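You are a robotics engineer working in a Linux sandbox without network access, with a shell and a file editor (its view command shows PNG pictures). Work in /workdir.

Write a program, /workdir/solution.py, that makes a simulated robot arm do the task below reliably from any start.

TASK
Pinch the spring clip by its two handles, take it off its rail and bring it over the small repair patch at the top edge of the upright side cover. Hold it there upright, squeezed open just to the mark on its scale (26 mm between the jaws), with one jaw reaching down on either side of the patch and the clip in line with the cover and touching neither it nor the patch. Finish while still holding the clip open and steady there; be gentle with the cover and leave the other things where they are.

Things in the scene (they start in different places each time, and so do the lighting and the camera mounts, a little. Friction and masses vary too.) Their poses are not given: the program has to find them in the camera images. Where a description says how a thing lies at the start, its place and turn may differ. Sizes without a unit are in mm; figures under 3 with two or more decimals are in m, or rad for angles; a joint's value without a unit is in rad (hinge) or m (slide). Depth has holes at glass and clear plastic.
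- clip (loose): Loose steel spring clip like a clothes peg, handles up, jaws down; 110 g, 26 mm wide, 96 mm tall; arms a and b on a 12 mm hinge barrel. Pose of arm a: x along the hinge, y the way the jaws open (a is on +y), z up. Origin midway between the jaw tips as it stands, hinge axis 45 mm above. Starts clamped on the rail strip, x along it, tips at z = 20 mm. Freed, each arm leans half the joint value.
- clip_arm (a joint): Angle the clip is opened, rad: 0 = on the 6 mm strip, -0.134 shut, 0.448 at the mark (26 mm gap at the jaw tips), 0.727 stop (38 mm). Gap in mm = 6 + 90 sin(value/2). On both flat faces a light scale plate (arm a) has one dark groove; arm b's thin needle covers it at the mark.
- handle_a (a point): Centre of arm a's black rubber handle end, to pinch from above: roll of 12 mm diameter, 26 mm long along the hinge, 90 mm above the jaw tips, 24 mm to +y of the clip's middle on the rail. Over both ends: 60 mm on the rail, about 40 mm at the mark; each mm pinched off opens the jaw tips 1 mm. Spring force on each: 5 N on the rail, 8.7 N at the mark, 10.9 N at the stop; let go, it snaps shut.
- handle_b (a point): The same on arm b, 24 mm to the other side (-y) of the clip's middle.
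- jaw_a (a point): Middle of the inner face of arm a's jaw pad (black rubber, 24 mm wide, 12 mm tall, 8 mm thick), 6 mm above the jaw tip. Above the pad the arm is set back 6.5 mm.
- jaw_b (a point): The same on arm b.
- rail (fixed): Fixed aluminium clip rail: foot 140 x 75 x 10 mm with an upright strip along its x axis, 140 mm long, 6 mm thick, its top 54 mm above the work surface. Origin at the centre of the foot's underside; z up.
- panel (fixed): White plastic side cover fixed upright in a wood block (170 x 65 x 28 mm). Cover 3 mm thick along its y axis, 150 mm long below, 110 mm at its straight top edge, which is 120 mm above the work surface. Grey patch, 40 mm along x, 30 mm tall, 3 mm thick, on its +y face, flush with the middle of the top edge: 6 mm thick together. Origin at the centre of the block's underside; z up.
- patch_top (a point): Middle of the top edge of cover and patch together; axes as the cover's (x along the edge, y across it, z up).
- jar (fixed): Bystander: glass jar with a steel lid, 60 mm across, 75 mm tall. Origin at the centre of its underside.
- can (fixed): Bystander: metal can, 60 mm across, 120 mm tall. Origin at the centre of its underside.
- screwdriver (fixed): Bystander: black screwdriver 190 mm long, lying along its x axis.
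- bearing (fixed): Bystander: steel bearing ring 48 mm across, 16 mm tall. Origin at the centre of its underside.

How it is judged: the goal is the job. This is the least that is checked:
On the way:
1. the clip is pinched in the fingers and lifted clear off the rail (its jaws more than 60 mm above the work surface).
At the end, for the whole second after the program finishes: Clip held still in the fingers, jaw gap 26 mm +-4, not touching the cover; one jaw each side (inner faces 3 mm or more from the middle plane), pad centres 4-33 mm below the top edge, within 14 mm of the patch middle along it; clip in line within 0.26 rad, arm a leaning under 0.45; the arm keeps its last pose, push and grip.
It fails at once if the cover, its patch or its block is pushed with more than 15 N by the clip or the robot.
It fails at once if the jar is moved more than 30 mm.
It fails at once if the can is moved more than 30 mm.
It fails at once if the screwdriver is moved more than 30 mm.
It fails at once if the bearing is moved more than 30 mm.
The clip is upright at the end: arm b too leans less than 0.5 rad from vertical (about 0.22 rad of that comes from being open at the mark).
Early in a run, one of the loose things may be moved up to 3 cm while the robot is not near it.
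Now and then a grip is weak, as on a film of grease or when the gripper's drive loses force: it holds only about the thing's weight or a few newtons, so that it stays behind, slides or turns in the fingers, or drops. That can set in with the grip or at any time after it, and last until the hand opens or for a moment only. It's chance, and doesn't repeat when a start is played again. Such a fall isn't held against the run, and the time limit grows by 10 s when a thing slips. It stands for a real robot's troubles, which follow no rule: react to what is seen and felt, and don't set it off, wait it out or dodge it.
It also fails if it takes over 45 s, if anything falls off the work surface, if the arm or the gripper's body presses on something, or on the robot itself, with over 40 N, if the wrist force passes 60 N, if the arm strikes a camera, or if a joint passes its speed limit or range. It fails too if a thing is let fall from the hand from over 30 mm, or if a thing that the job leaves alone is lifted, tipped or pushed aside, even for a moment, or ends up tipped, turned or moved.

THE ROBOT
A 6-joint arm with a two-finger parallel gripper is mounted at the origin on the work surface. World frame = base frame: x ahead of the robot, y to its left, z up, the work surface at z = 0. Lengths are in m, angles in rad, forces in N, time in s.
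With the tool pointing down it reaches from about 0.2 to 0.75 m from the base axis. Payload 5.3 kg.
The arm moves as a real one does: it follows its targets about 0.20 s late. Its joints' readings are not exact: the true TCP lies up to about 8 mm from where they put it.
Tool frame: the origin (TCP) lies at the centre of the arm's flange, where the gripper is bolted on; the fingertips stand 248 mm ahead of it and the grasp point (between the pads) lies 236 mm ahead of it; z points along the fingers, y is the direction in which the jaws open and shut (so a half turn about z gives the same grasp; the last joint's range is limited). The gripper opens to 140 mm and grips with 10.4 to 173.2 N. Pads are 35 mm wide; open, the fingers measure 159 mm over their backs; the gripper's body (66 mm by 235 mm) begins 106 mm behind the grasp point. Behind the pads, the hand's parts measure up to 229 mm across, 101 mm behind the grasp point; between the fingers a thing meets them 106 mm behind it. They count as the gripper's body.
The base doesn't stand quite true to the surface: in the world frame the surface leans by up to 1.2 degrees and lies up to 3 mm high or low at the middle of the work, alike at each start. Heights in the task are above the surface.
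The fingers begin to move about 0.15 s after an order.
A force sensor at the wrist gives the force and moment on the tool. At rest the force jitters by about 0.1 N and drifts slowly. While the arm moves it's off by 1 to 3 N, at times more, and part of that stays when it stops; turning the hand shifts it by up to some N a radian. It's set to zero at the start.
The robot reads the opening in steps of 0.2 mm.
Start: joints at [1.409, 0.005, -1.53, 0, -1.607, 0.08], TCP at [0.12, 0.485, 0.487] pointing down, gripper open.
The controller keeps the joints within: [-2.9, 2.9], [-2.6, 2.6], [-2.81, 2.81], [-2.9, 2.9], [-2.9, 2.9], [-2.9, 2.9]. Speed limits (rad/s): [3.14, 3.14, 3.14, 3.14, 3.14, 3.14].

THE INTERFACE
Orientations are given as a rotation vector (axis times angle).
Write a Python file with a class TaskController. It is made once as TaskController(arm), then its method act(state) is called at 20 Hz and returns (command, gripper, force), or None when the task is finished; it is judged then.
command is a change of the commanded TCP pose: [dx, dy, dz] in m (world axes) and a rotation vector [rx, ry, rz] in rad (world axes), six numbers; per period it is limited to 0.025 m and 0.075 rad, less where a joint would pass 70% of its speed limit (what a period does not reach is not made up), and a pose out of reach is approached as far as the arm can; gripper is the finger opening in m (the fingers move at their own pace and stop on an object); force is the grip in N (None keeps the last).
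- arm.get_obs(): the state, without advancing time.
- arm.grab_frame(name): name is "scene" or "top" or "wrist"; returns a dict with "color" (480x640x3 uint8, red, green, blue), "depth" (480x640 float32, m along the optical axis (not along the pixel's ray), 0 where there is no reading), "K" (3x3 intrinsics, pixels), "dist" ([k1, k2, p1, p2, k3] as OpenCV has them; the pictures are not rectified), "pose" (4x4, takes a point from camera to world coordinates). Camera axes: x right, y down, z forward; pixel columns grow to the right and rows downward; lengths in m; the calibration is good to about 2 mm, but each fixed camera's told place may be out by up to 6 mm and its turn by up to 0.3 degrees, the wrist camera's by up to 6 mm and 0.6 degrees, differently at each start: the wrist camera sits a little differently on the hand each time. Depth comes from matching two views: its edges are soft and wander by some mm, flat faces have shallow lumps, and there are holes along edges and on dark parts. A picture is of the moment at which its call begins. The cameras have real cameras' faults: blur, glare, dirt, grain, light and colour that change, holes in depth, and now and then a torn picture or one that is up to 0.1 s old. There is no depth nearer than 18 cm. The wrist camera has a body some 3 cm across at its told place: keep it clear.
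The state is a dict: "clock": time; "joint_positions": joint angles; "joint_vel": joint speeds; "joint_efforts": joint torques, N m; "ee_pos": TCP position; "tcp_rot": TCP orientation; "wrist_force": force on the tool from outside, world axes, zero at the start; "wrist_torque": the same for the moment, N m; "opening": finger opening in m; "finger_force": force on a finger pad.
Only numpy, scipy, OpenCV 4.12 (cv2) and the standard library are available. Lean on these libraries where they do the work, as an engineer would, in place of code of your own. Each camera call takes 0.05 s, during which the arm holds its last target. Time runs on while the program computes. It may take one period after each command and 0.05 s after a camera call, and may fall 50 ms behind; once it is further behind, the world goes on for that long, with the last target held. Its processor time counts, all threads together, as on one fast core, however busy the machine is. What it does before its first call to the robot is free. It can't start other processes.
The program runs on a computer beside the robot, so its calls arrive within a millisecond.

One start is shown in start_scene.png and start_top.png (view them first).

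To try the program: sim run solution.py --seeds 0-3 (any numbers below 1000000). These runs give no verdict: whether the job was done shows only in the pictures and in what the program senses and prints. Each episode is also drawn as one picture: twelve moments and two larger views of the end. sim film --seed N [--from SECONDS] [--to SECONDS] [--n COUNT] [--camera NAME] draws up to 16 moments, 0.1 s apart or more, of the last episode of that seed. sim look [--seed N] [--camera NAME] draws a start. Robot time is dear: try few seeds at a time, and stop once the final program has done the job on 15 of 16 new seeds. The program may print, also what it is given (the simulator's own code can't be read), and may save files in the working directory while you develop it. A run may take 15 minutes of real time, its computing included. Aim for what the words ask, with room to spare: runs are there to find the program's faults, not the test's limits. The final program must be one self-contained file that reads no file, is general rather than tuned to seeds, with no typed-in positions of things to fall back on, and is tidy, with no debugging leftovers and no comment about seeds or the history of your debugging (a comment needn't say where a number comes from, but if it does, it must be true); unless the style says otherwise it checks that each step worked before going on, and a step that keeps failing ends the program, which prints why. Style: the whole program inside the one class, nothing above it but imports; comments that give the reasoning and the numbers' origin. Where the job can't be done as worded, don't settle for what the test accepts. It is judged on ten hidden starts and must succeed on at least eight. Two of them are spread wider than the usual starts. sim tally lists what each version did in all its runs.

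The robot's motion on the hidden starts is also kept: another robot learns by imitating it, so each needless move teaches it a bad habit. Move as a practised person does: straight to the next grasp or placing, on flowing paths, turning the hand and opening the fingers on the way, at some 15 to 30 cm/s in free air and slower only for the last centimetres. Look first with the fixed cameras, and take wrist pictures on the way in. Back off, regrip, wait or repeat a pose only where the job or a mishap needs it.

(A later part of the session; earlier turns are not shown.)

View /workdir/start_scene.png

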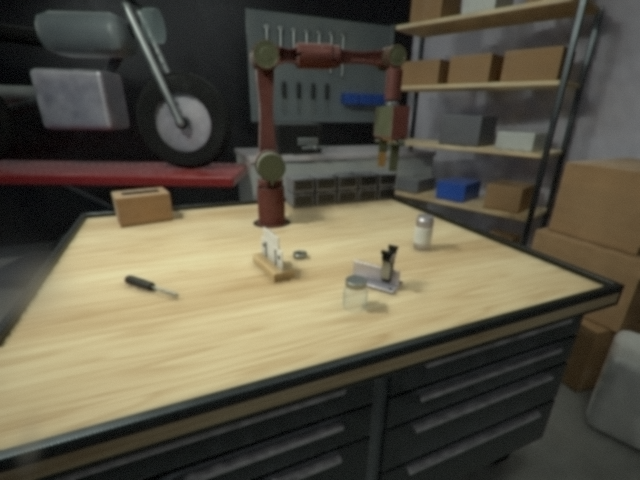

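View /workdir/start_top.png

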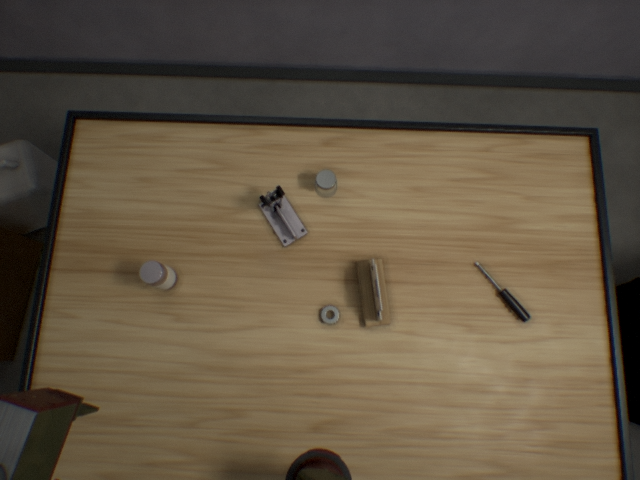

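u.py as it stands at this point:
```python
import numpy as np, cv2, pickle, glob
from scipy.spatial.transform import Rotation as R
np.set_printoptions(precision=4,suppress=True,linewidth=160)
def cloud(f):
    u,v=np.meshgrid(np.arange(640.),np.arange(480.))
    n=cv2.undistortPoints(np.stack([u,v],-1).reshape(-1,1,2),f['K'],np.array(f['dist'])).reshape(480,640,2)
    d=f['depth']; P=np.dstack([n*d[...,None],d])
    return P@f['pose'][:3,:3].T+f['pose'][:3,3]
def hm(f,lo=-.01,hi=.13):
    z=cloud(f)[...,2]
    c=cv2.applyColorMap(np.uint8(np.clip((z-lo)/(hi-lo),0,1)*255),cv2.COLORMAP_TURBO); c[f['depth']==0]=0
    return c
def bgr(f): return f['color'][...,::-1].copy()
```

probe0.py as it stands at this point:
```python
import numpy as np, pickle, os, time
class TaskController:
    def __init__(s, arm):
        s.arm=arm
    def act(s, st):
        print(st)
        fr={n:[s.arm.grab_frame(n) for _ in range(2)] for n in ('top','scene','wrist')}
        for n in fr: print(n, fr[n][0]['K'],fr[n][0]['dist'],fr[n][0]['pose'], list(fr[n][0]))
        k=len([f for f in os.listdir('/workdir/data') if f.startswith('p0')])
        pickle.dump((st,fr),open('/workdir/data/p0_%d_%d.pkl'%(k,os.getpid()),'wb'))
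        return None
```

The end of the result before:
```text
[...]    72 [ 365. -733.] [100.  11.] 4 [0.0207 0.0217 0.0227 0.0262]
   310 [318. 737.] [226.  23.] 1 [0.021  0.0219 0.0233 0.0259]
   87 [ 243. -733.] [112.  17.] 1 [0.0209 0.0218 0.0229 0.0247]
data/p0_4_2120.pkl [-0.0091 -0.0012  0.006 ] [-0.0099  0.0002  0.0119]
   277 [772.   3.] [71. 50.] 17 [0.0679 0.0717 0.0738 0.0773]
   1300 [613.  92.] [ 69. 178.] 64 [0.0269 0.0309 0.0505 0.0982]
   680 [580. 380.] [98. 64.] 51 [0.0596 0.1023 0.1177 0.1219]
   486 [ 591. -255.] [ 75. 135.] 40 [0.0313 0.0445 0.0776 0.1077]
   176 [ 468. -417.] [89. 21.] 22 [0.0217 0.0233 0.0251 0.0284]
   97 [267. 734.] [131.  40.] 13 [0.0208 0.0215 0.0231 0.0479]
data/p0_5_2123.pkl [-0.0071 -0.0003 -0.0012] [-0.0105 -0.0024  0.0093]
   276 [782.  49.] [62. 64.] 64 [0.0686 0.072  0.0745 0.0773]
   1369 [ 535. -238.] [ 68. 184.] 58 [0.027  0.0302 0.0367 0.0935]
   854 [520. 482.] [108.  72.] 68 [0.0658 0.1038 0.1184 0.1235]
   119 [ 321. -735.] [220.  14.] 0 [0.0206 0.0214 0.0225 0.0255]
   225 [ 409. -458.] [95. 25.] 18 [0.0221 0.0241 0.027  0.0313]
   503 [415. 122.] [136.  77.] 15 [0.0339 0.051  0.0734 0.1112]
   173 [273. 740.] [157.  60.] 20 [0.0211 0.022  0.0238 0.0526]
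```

```bash
cd /workdir; cat > probe1.py <<'E'
import numpy as np, pickle, os, time, cv2
from scipy.spatial.transform import Rotation as R
def cloud(f):
    u,v=np.meshgrid(np.arange(640.),np.arange(480.))
    n=cv2.undistortPoints(np.stack([u,v],-1).reshape(-1,1,2),f['K'],np.array(f['dist'])).reshape(480,640,2)
    d=f['depth']; P=np.dstack([n*d[...,None],d])
    return P@f['pose'][:3,:3].T+f['pose'][:3,3]
E
sed -n '3,19p' t1.py >> probe1.py; cat >> probe1.py <<'E'
class TaskController:
    def __init__(s, arm):
        s.arm=arm; s.g=s.run(); s.log=[]; s.tr=[]
    def act(s, st):
        s.st=st; s.tr.append((st,getattr(s,'p',None)))
        return next(s.g,None)
    def go(s,p,yaw,w,v=.25):
        Rt=R.from_euler('z',yaw)*R.from_euler('x',np.pi); p=np.array(p)+[0,0,.236]
        n=int(max(np.linalg.norm(p-s.p)/v,(Rt*s.R.inv()).magnitude()/1.0)/.05*1.5)+2
        dp=p-s.p; dr=(Rt*s.R.inv()).as_rotvec(); t=np.linspace(0,1,n+1)
        for k in np.diff(3*t*t-2*t**3): s.p=s.p+dp*k; yield np.r_[dp*k,dr*k],w,20
        s.R=Rt
        for _ in range(8): yield np.zeros(6),w,20
    def snap(s,tag):
        s.log.append((tag,s.arm.get_obs(),s.arm.grab_frame('wrist')))
    def run(s):
        s.p=s.st['ee_pos'].copy(); s.R=R.from_rotvec(s.st['tcp_rot'])
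        f=s.arm.grab_frame('top'); s.log.append(('top',s.st,f)); c,o=comps(f); s.snap('start')
        def yawof(Q):
            Q=Q[:,:2]-Q[:,:2].mean(0); d=np.linalg.svd(Q,full_matrices=False)[2][0]; return np.arctan(d[1]/d[0])
        for Q in o:
            ce,sz,a=cv2.minAreaRect(np.float32(Q[:,:2]*1000))
            if max(sz)>160 and min(sz)>55 and np.percentile(Q[:,2],97)>.07 and len(Q)>900: pan=np.array(ce)/1000,yawof(Q)
            elif max(sz)>120 and np.percentile(Q[:,2],97)>.09: clip=Q[Q[:,2]>.07,:2].mean(0),yawof(Q[Q[:,2]<.06])
        print(clip,pan)
        for z in (.24,.19,.15,.11):
            yield from s.go([*clip[0],z],clip[1],.1); s.snap('clip'); s.snap('clip')
        yield from s.go([*clip[0],.26],clip[1],.1)
        for z in (.28,.23,.19):
            yield from s.go([*pan[0],z],pan[1],.04); s.snap('pan'); s.snap('pan')
        k=len([f for f in os.listdir('/workdir/data') if f.startswith('p1')])
        pickle.dump((s.log,s.tr),open('/workdir/data/p1_%d_%d.pkl'%(k,os.getpid()),'wb'))
E
sim run probe1.py --seeds 0-2
python3 -c "
from u import *
for i,p in enumerate(sorted(glob.glob('data/p1*'))):
    log,tr=pickle.load(open(p,'rb'))
    L=[f for t,s,f in log[2::2]]
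    cr=lambda a:cv2.resize(a[170:320,210:390],None,fx=2.6,fy=2.6,interpolation=cv2.INTER_CUBIC)
    cv2.imwrite('a%d.png'%i,np.vstack([np.hstack([cr(g(f)) for f in LL]) for LL in (L[:4],L[3:]) for g in (bgr,hm)]))
"
```

View /workdir/a0.png

View /workdir/a1.png

View /workdir/a2.png

```text
seed 0: ran (16.3 s)
  peaks (forces smoothed over 0.04 s; joint_speed as a share of its limit): {'wrist_N': 2.99, 'joint_speed': 0.22}
  printed:
    (array([ 0.58696487, -0.28207166]), np.float64(-0.6789490267677544)) (array([0.60246997, 0.19103198]), np.float64(0.2616687506864136))
seed 1: ran (13.25 s)
  peaks (forces smoothed over 0.04 s; joint_speed as a share of its limit): {'wrist_N': 2.34, 'joint_speed': 0.16}
  printed:
    (array([0.54988391, 0.18217303]), np.float64(0.8464737646623103)) (array([ 0.42474722, -0.11716423]), np.float64(-0.0694212612684572))
seed 2: ran (15.5 s)
  peaks (forces smoothed over 0.04 s; joint_speed as a share of its limit): {'wrist_N': 2.7, 'joint_speed': 0.2}
  printed:
    (array([ 0.60642835, -0.18018258]), np.float64(-0.4175496808108883)) (array([0.56133917, 0.23168004]), np.float64(-0.541849548506926))
seed 0 drawn, picture: /workdir/pics/film_9_0.png
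seed 1 drawn, picture: /workdir/pics/film_9_1.png
seed 2 drawn, picture: /workdir/pics/film_9_2.png
3 run
```

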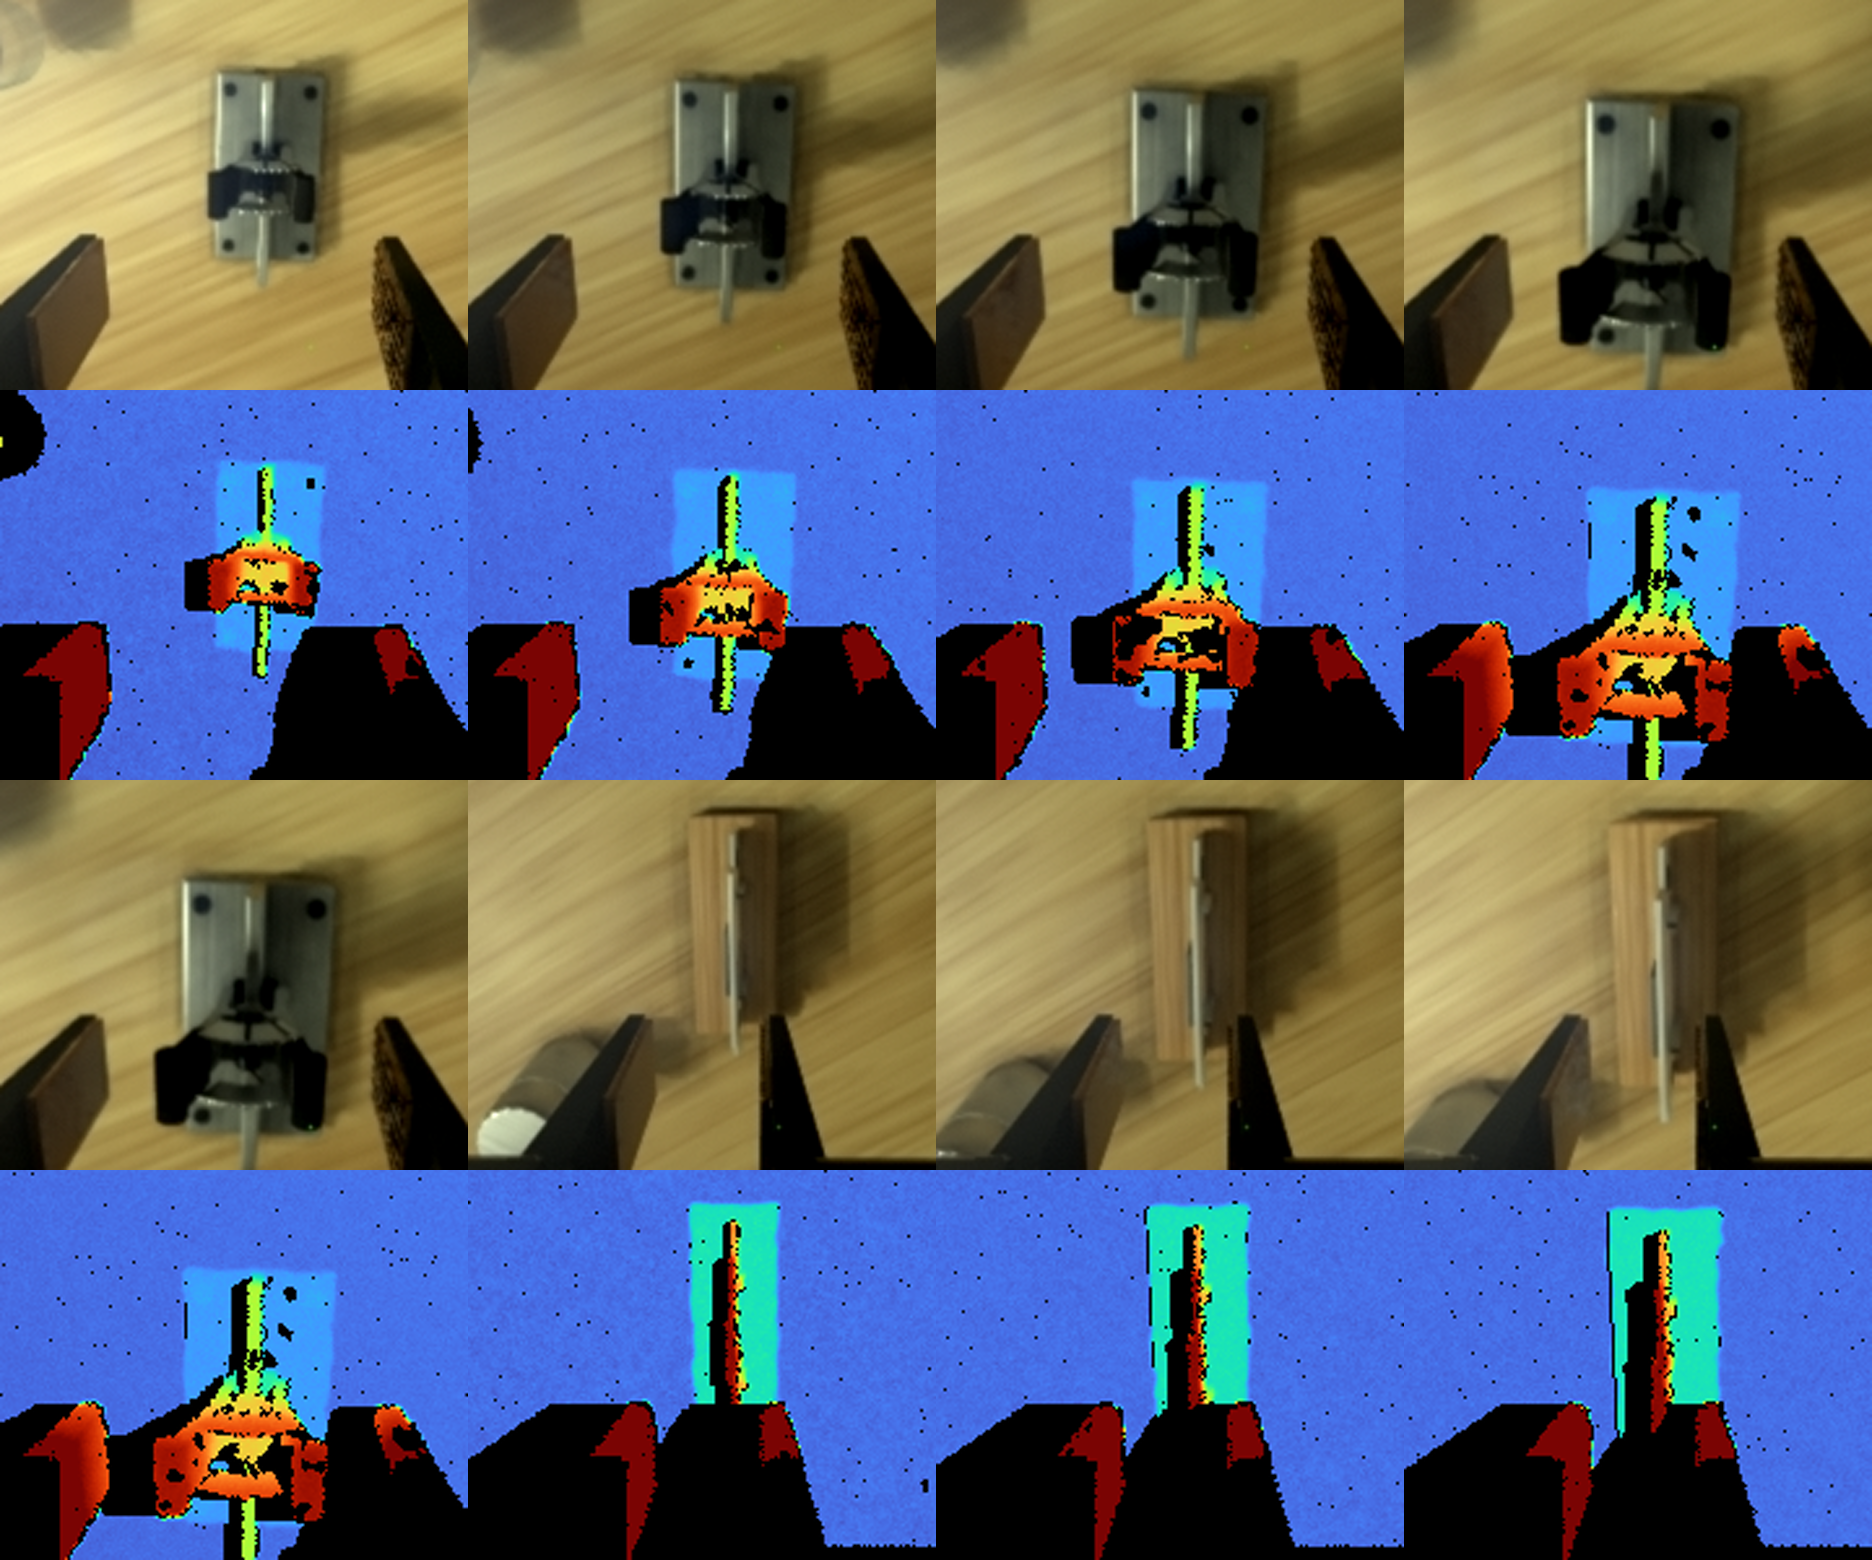

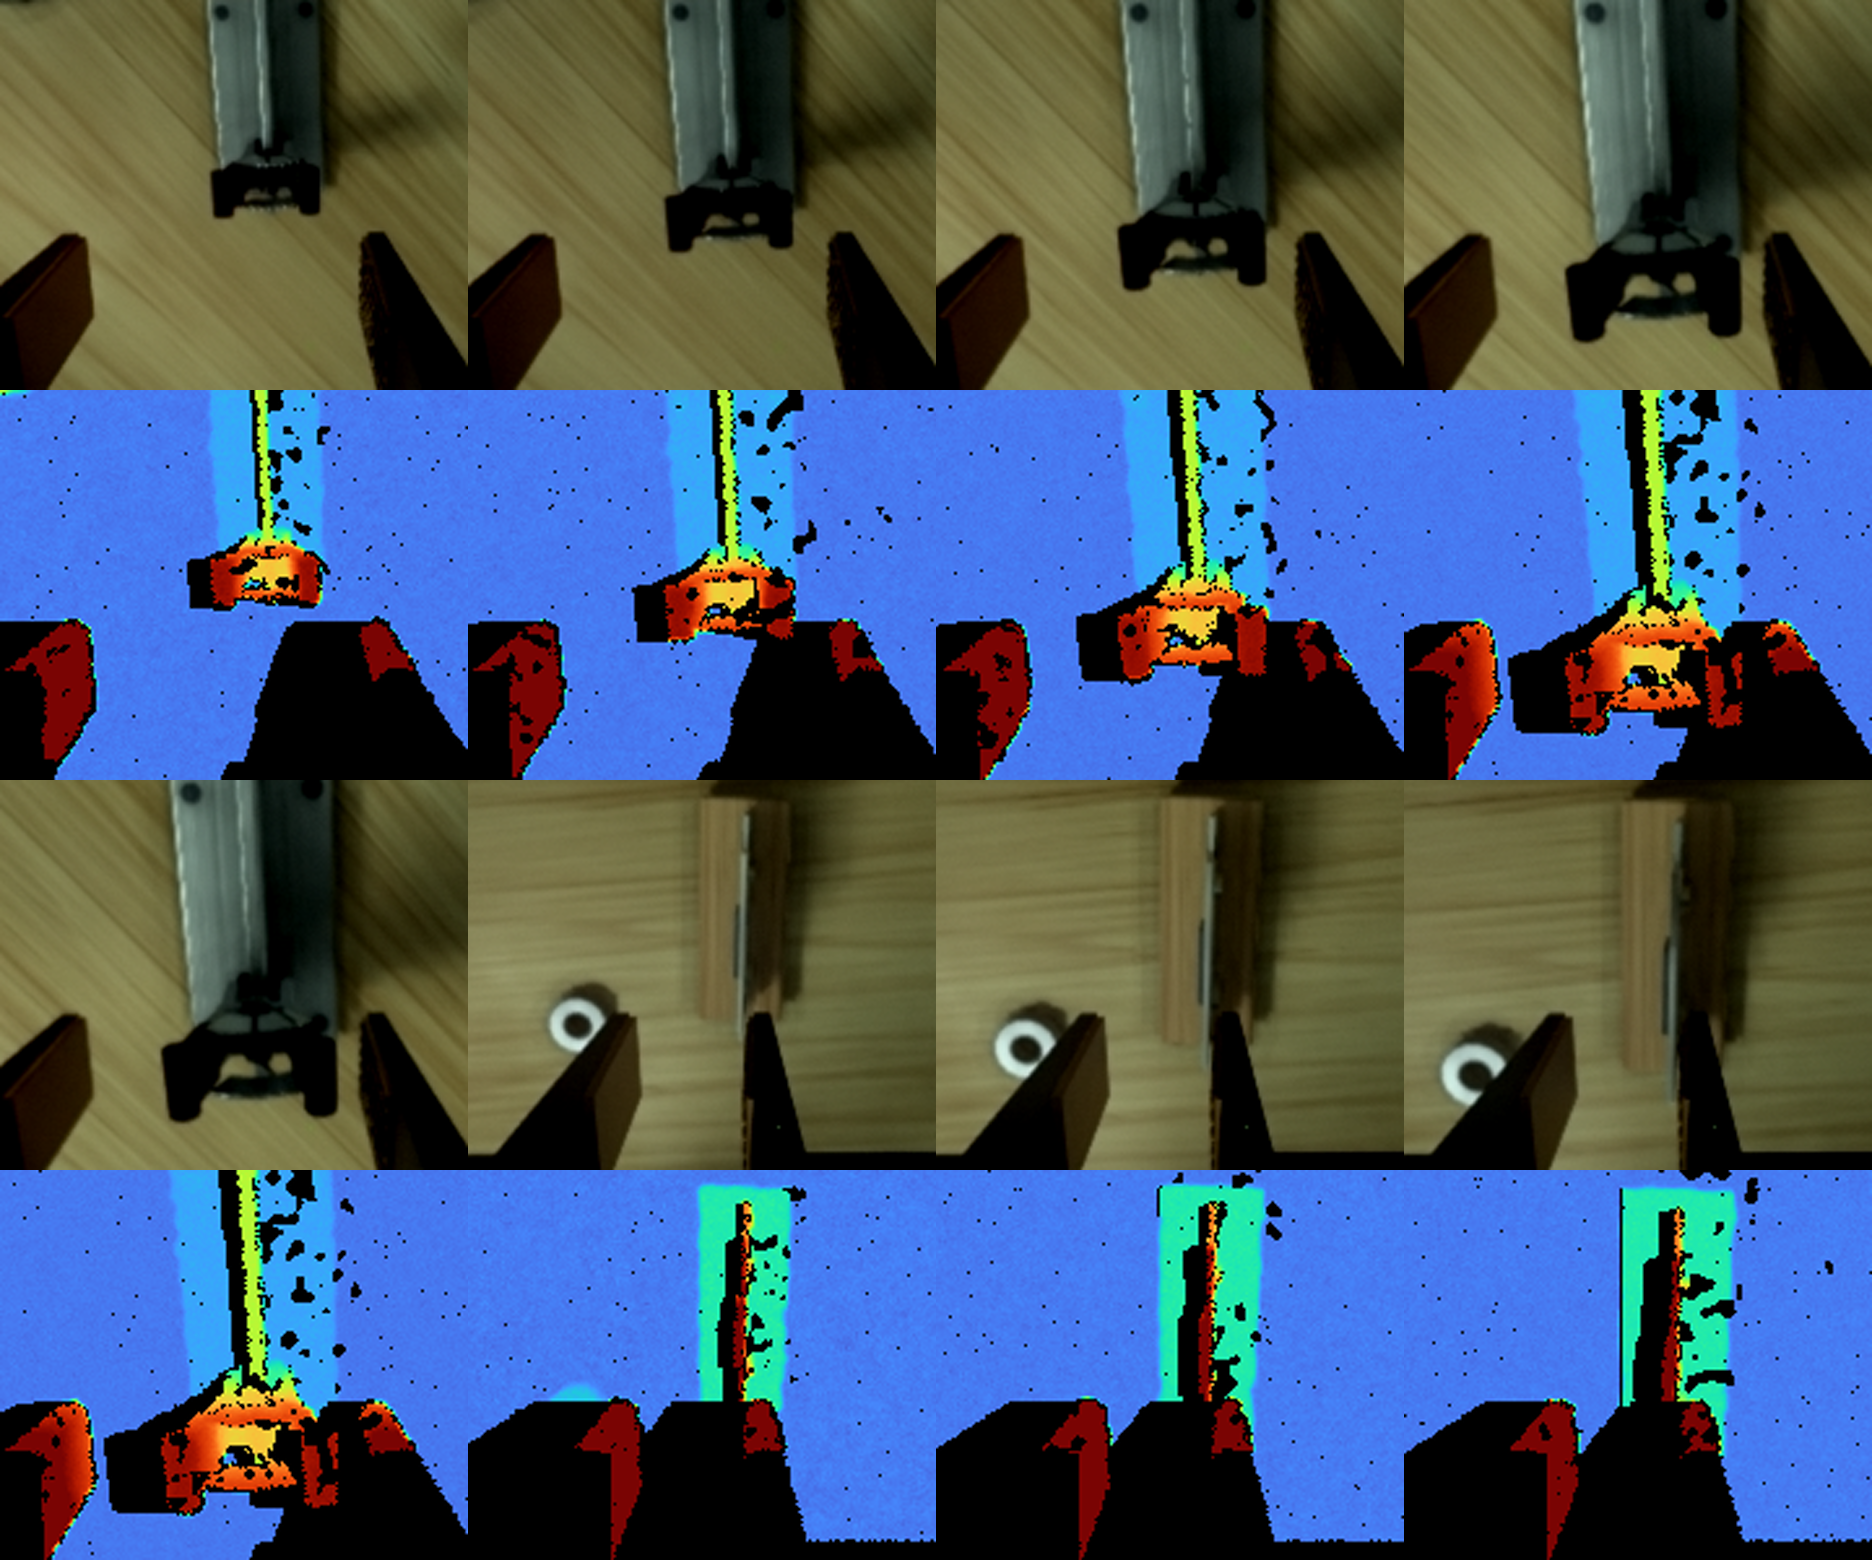

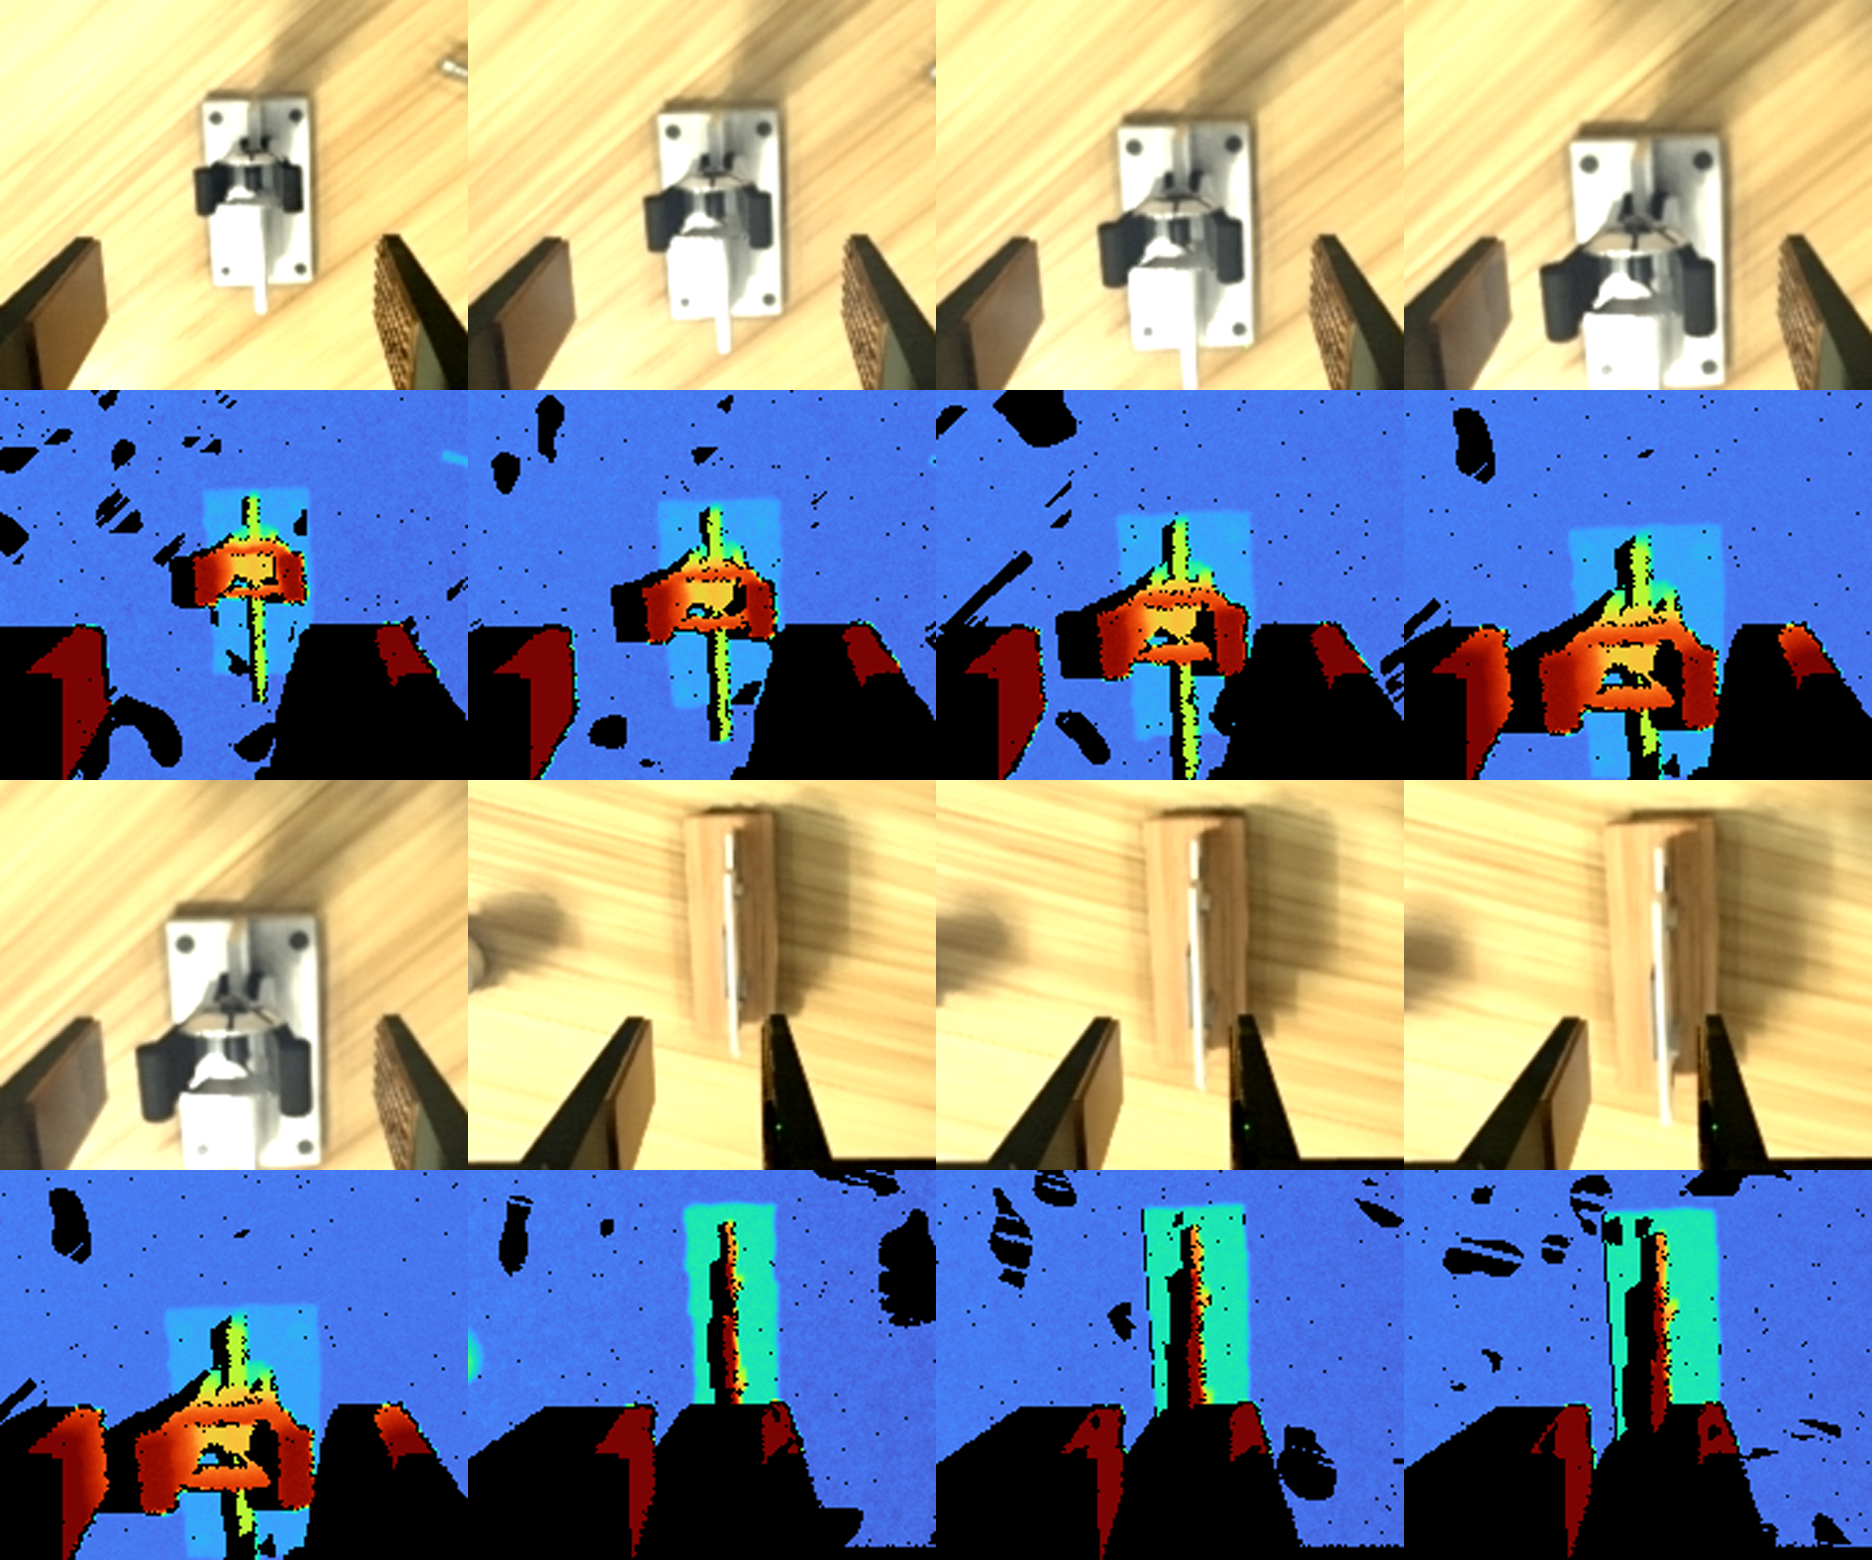

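```bash
cd /workdir; cat >> u.py <<'E'
def Tof(st):
    T=np.eye(4);T[:3,:3]=R.from_rotvec(st['tcp_rot']).as_matrix();T[:3,3]=st['ee_pos'];return T
def scat(P,ax,rng,s=4000,col=None,img=None):
    W=int((rng[1]-rng[0])*s);H=int((rng[3]-rng[2])*s)
    if img is None:
        img=np.full((H,W,3),255,np.uint8)
        for x in np.arange(np.ceil(rng[0]*100),rng[1]*100): cv2.line(img,(int((x/100-rng[0])*s),0),(int((x/100-rng[0])*s),H),(200,200,200) if x else (0,0,0)); cv2.putText(img,'%d'%x,(int((x/100-rng[0])*s),10),0,.35,(0,0,0))
        for y in np.arange(np.ceil(rng[2]*100),rng[3]*100): cv2.line(img,(0,int((y/100-rng[2])*s)),(W,int((y/100-rng[2])*s)),(200,200,200) if y else (0,0,0)); cv2.putText(img,'%d'%y,(0,int((y/100-rng[2])*s)),0,.35,(0,0,0))
    for i,p in enumerate(P):
        c=(255,0,0) if col is None else (col if isinstance(col,tuple) else tuple(int(v) for v in col[i]))
        cv2.circle(img,(int((p[ax[0]]-rng[0])*s),int((p[ax[1]]-rng[2])*s)),1,c,-1)
    return img
def turbo(z,lo,hi): return cv2.applyColorMap(np.uint8(np.clip((z-lo)/(hi-lo),0,1)*255)[:,None],cv2.COLORMAP_TURBO)[:,0]
E
python3 -c "
from u import *
rows=[]
for i,p in enumerate(sorted(glob.glob('data/p1*'))):
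    log,tr=pickle.load(open(p,'rb'))
    t,st,f=log[8]; T=Tof(st); print(np.linalg.inv(T)@f['pose'], st['opening'],log[-1][1]['opening'])
    P=(cloud(f)[f['depth']>0]-T[:3,3])@T[:3,:3]
    P=P[(abs(P[:,0])<.04)&(abs(P[:,1])<.07)&(P[:,2]<.33)]
    c=turbo(P[:,2],.2,.33)
    rows.append(np.hstack([scat(P,(1,2),(-.07,.07,.2,.33),col=turbo(P[:,0],-.03,.03)),scat(P,(1,0),(-.07,.07,-.065,.06501),col=c),scat(P[abs(P[:,1])>.04],(0,2),(-.04,.04,.2,.33)),scat(P[abs(P[:,1])<.04],(0,2),(-.04,.04,.2,.33))]))
cv2.imwrite('a.png',np.vstack(rows))
log,tr=pickle.load(open(p,'rb'))
for st,c in tr[1:75:2]: print(round(st['clock'],2),st['ee_pos'],c,st['opening'],st['wrist_force'])
"
```

View /workdir/a.png

View /workdir/pics/film_9_0.png

```text
[[-0.0004 -0.9595 -0.2816  0.0924]
 [ 1.     -0.0005  0.0004  0.0208]
 [-0.0005 -0.2816  0.9595  0.0386]
 [ 0.      0.      0.      1.    ]] 0.100064 0.039883999999999996
[[-0.0004 -0.9595 -0.2816  0.0924]
 [ 1.     -0.0005  0.0004  0.0208]
 [-0.0005 -0.2816  0.9595  0.0386]
 [ 0.      0.      0.      1.    ]] 0.100064 0.039883999999999996
[[-0.0004 -0.9595 -0.2816  0.0924]
 [ 1.     -0.0006  0.0004  0.0208]
 [-0.0006 -0.2816  0.9595  0.0386]
 [ 0.      0.      0.      1.    ]] 0.100064 0.039883999999999996
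0.15 [0.1197 0.4854 0.486 ] [0.1198 0.4853 0.486 ] 0.140184 [ 0.0011  0.0364 -0.1027]
0.25 [0.1197 0.4854 0.486 ] [0.1207 0.4837 0.486 ] 0.140184 [-0.0447 -0.0904 -0.0719]
0.35 [0.1197 0.4854 0.486 ] [0.1225 0.4807 0.486 ] 0.121776 [ 0.0874  0.4013 -0.259 ]
0.45 [0.1205 0.484  0.4865] [0.1252 0.4764 0.4859] 0.103132 [-0.1811  0.4184  0.2005]
0.55 [0.1226 0.4805 0.4864] [0.1287 0.4706 0.4859] 0.1003 [-0.3295  0.4467 -0.5035]
0.65 [0.1256 0.4755 0.4863] [0.133  0.4636 0.4858] 0.100064 [-0.2733  0.7507  0.0519]
0.75 [0.1294 0.4694 0.4863] [0.138  0.4553 0.4857] 0.100064 [-0.6622  0.0118  0.218 ]
0.85 [0.134  0.462  0.4863] [0.1438 0.4458 0.4855] 0.100064 [ 0.126  -0.2075  0.0083]
0.95 [0.1393 0.4536 0.4862] [0.1502 0.4353 0.4854] 0.100064 [-0.1893 -0.2012 -0.3781]
1.05 [0.1453 0.4441 0.4861] [0.1573 0.4236 0.4852] 0.100064 [ 0.1123  0.2881 -0.022 ]
1.15 [0.1519 0.4336 0.486 ] [0.165  0.411  0.4851] 0.100064 [ 0.5362  0.1838 -0.155 ]
1.25 [0.1591 0.4221 0.4859] [0.1733 0.3973 0.4849] 0.100064 [0.1889 0.2893 0.0666]
1.35 [0.1669 0.409  0.4857] [0.1821 0.3828 0.4847] 0.100064 [ 0.1803  0.4692 -0.821 ]
1.45 [0.1752 0.3953 0.4856] [0.1915 0.3675 0.4845] 0.100064 [ 0.5725 -0.6127 -0.1972]
1.55 [0.1841 0.3807 0.4853] [0.2013 0.3514 0.4843] 0.100064 [ 0.6405  0.3671 -0.0154]
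1.65 [0.1935 0.3653 0.4852] [0.2116 0.3345 0.4841] 0.100064 [1.0993 0.372  0.4667]
1.75 [0.2034 0.3491 0.485 ] [0.2222 0.317  0.4838] 0.100064 [ 0.9755  0.3227 -0.3236]
1.85 [0.2137 0.3323 0.4848] [0.2333 0.2989 0.4836] 0.100064 [ 1.5915 -0.4665 -0.4315]
1.95 [0.2244 0.3148 0.4846] [0.2447 0.2802 0.4834] 0.100064 [ 2.152  -0.3748 -0.4312]
2.05 [0.2355 0.2966 0.4843] [0.2563 0.261  0.4831] 0.100064 [ 2.2995 -0.4147  0.0727]
2.15 [0.2469 0.278  0.4841] [0.2683 0.2414 0.4829] 0.100064 [ 1.1642 -0.1851 -0.4208]
2.25 [0.2586 0.2588 0.4838] [0.2805 0.2213 0.4826] 0.100064 [ 2.0286 -0.8469  0.5192]
2.35 [0.2705 0.2393 0.4835] [0.2929 0.201  0.4823] 0.100064 [ 1.962  -0.909  -0.4102]
2.45 [0.2827 0.2193 0.4833] [0.3054 0.1804 0.4821] 0.100064 [ 1.8867 -0.5388 -0.3521]
2.55 [0.295  0.1991 0.483 ] [0.3181 0.1596 0.4818] 0.100064 [ 2.0399 -1.2625 -0.0751]
2.65 [0.3074 0.1785 0.4828] [0.3308 0.1386 0.4815] 0.100064 [ 2.5437 -1.4001 -0.3941]
2.75 [0.3189 0.1571 0.4828] [0.3437 0.1175 0.4812] 0.100064 [ 3.0708 -0.816  -1.0135]
2.85 [0.3298 0.1353 0.4815] [0.3565 0.0964 0.481 ] 0.100064 [ 2.6469 -2.5283 -0.3407]
2.95 [0.3413 0.1141 0.4806] [0.3694 0.0753 0.4807] 0.100064 [ 2.9234 -1.9686  0.2164]
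3.05 [0.3535 0.0932 0.4804] [0.3822 0.0543 0.4804] 0.100064 [ 2.5772 -2.8437  0.5399]
3.15 [0.3661 0.0725 0.4803] [0.3949 0.0334 0.4801] 0.100064 [ 2.929  -2.2414 -0.3949]
3.25 [0.3787 0.0519 0.4802] [0.4075 0.0126 0.4799] 0.100064 [ 2.8518 -2.8169  0.227 ]
3.35 [0.3912 0.0313 0.4801] [ 0.42   -0.0078  0.4796] 0.100064 [ 2.5237 -3.7167 -0.0144]
3.45 [0.4037 0.011  0.48  ] [ 0.4323 -0.028   0.4793] 0.100064 [ 2.5554 -3.0149  0.5343]
3.55 [ 0.416  -0.0092  0.4799] [ 0.4444 -0.0479  0.4791] 0.100064 [ 3.1814 -3.7977 -0.8118]
3.65 [ 0.4281 -0.0291  0.4799] [ 0.4562 -0.0673  0.4788] 0.100064 [ 2.4173 -3.4201 -0.559 ]
3.75 [ 0.44   -0.0486  0.4798] [ 0.4677 -0.0862  0.4786] 0.100064 [ 2.892  -3.5808 -0.3265]
```

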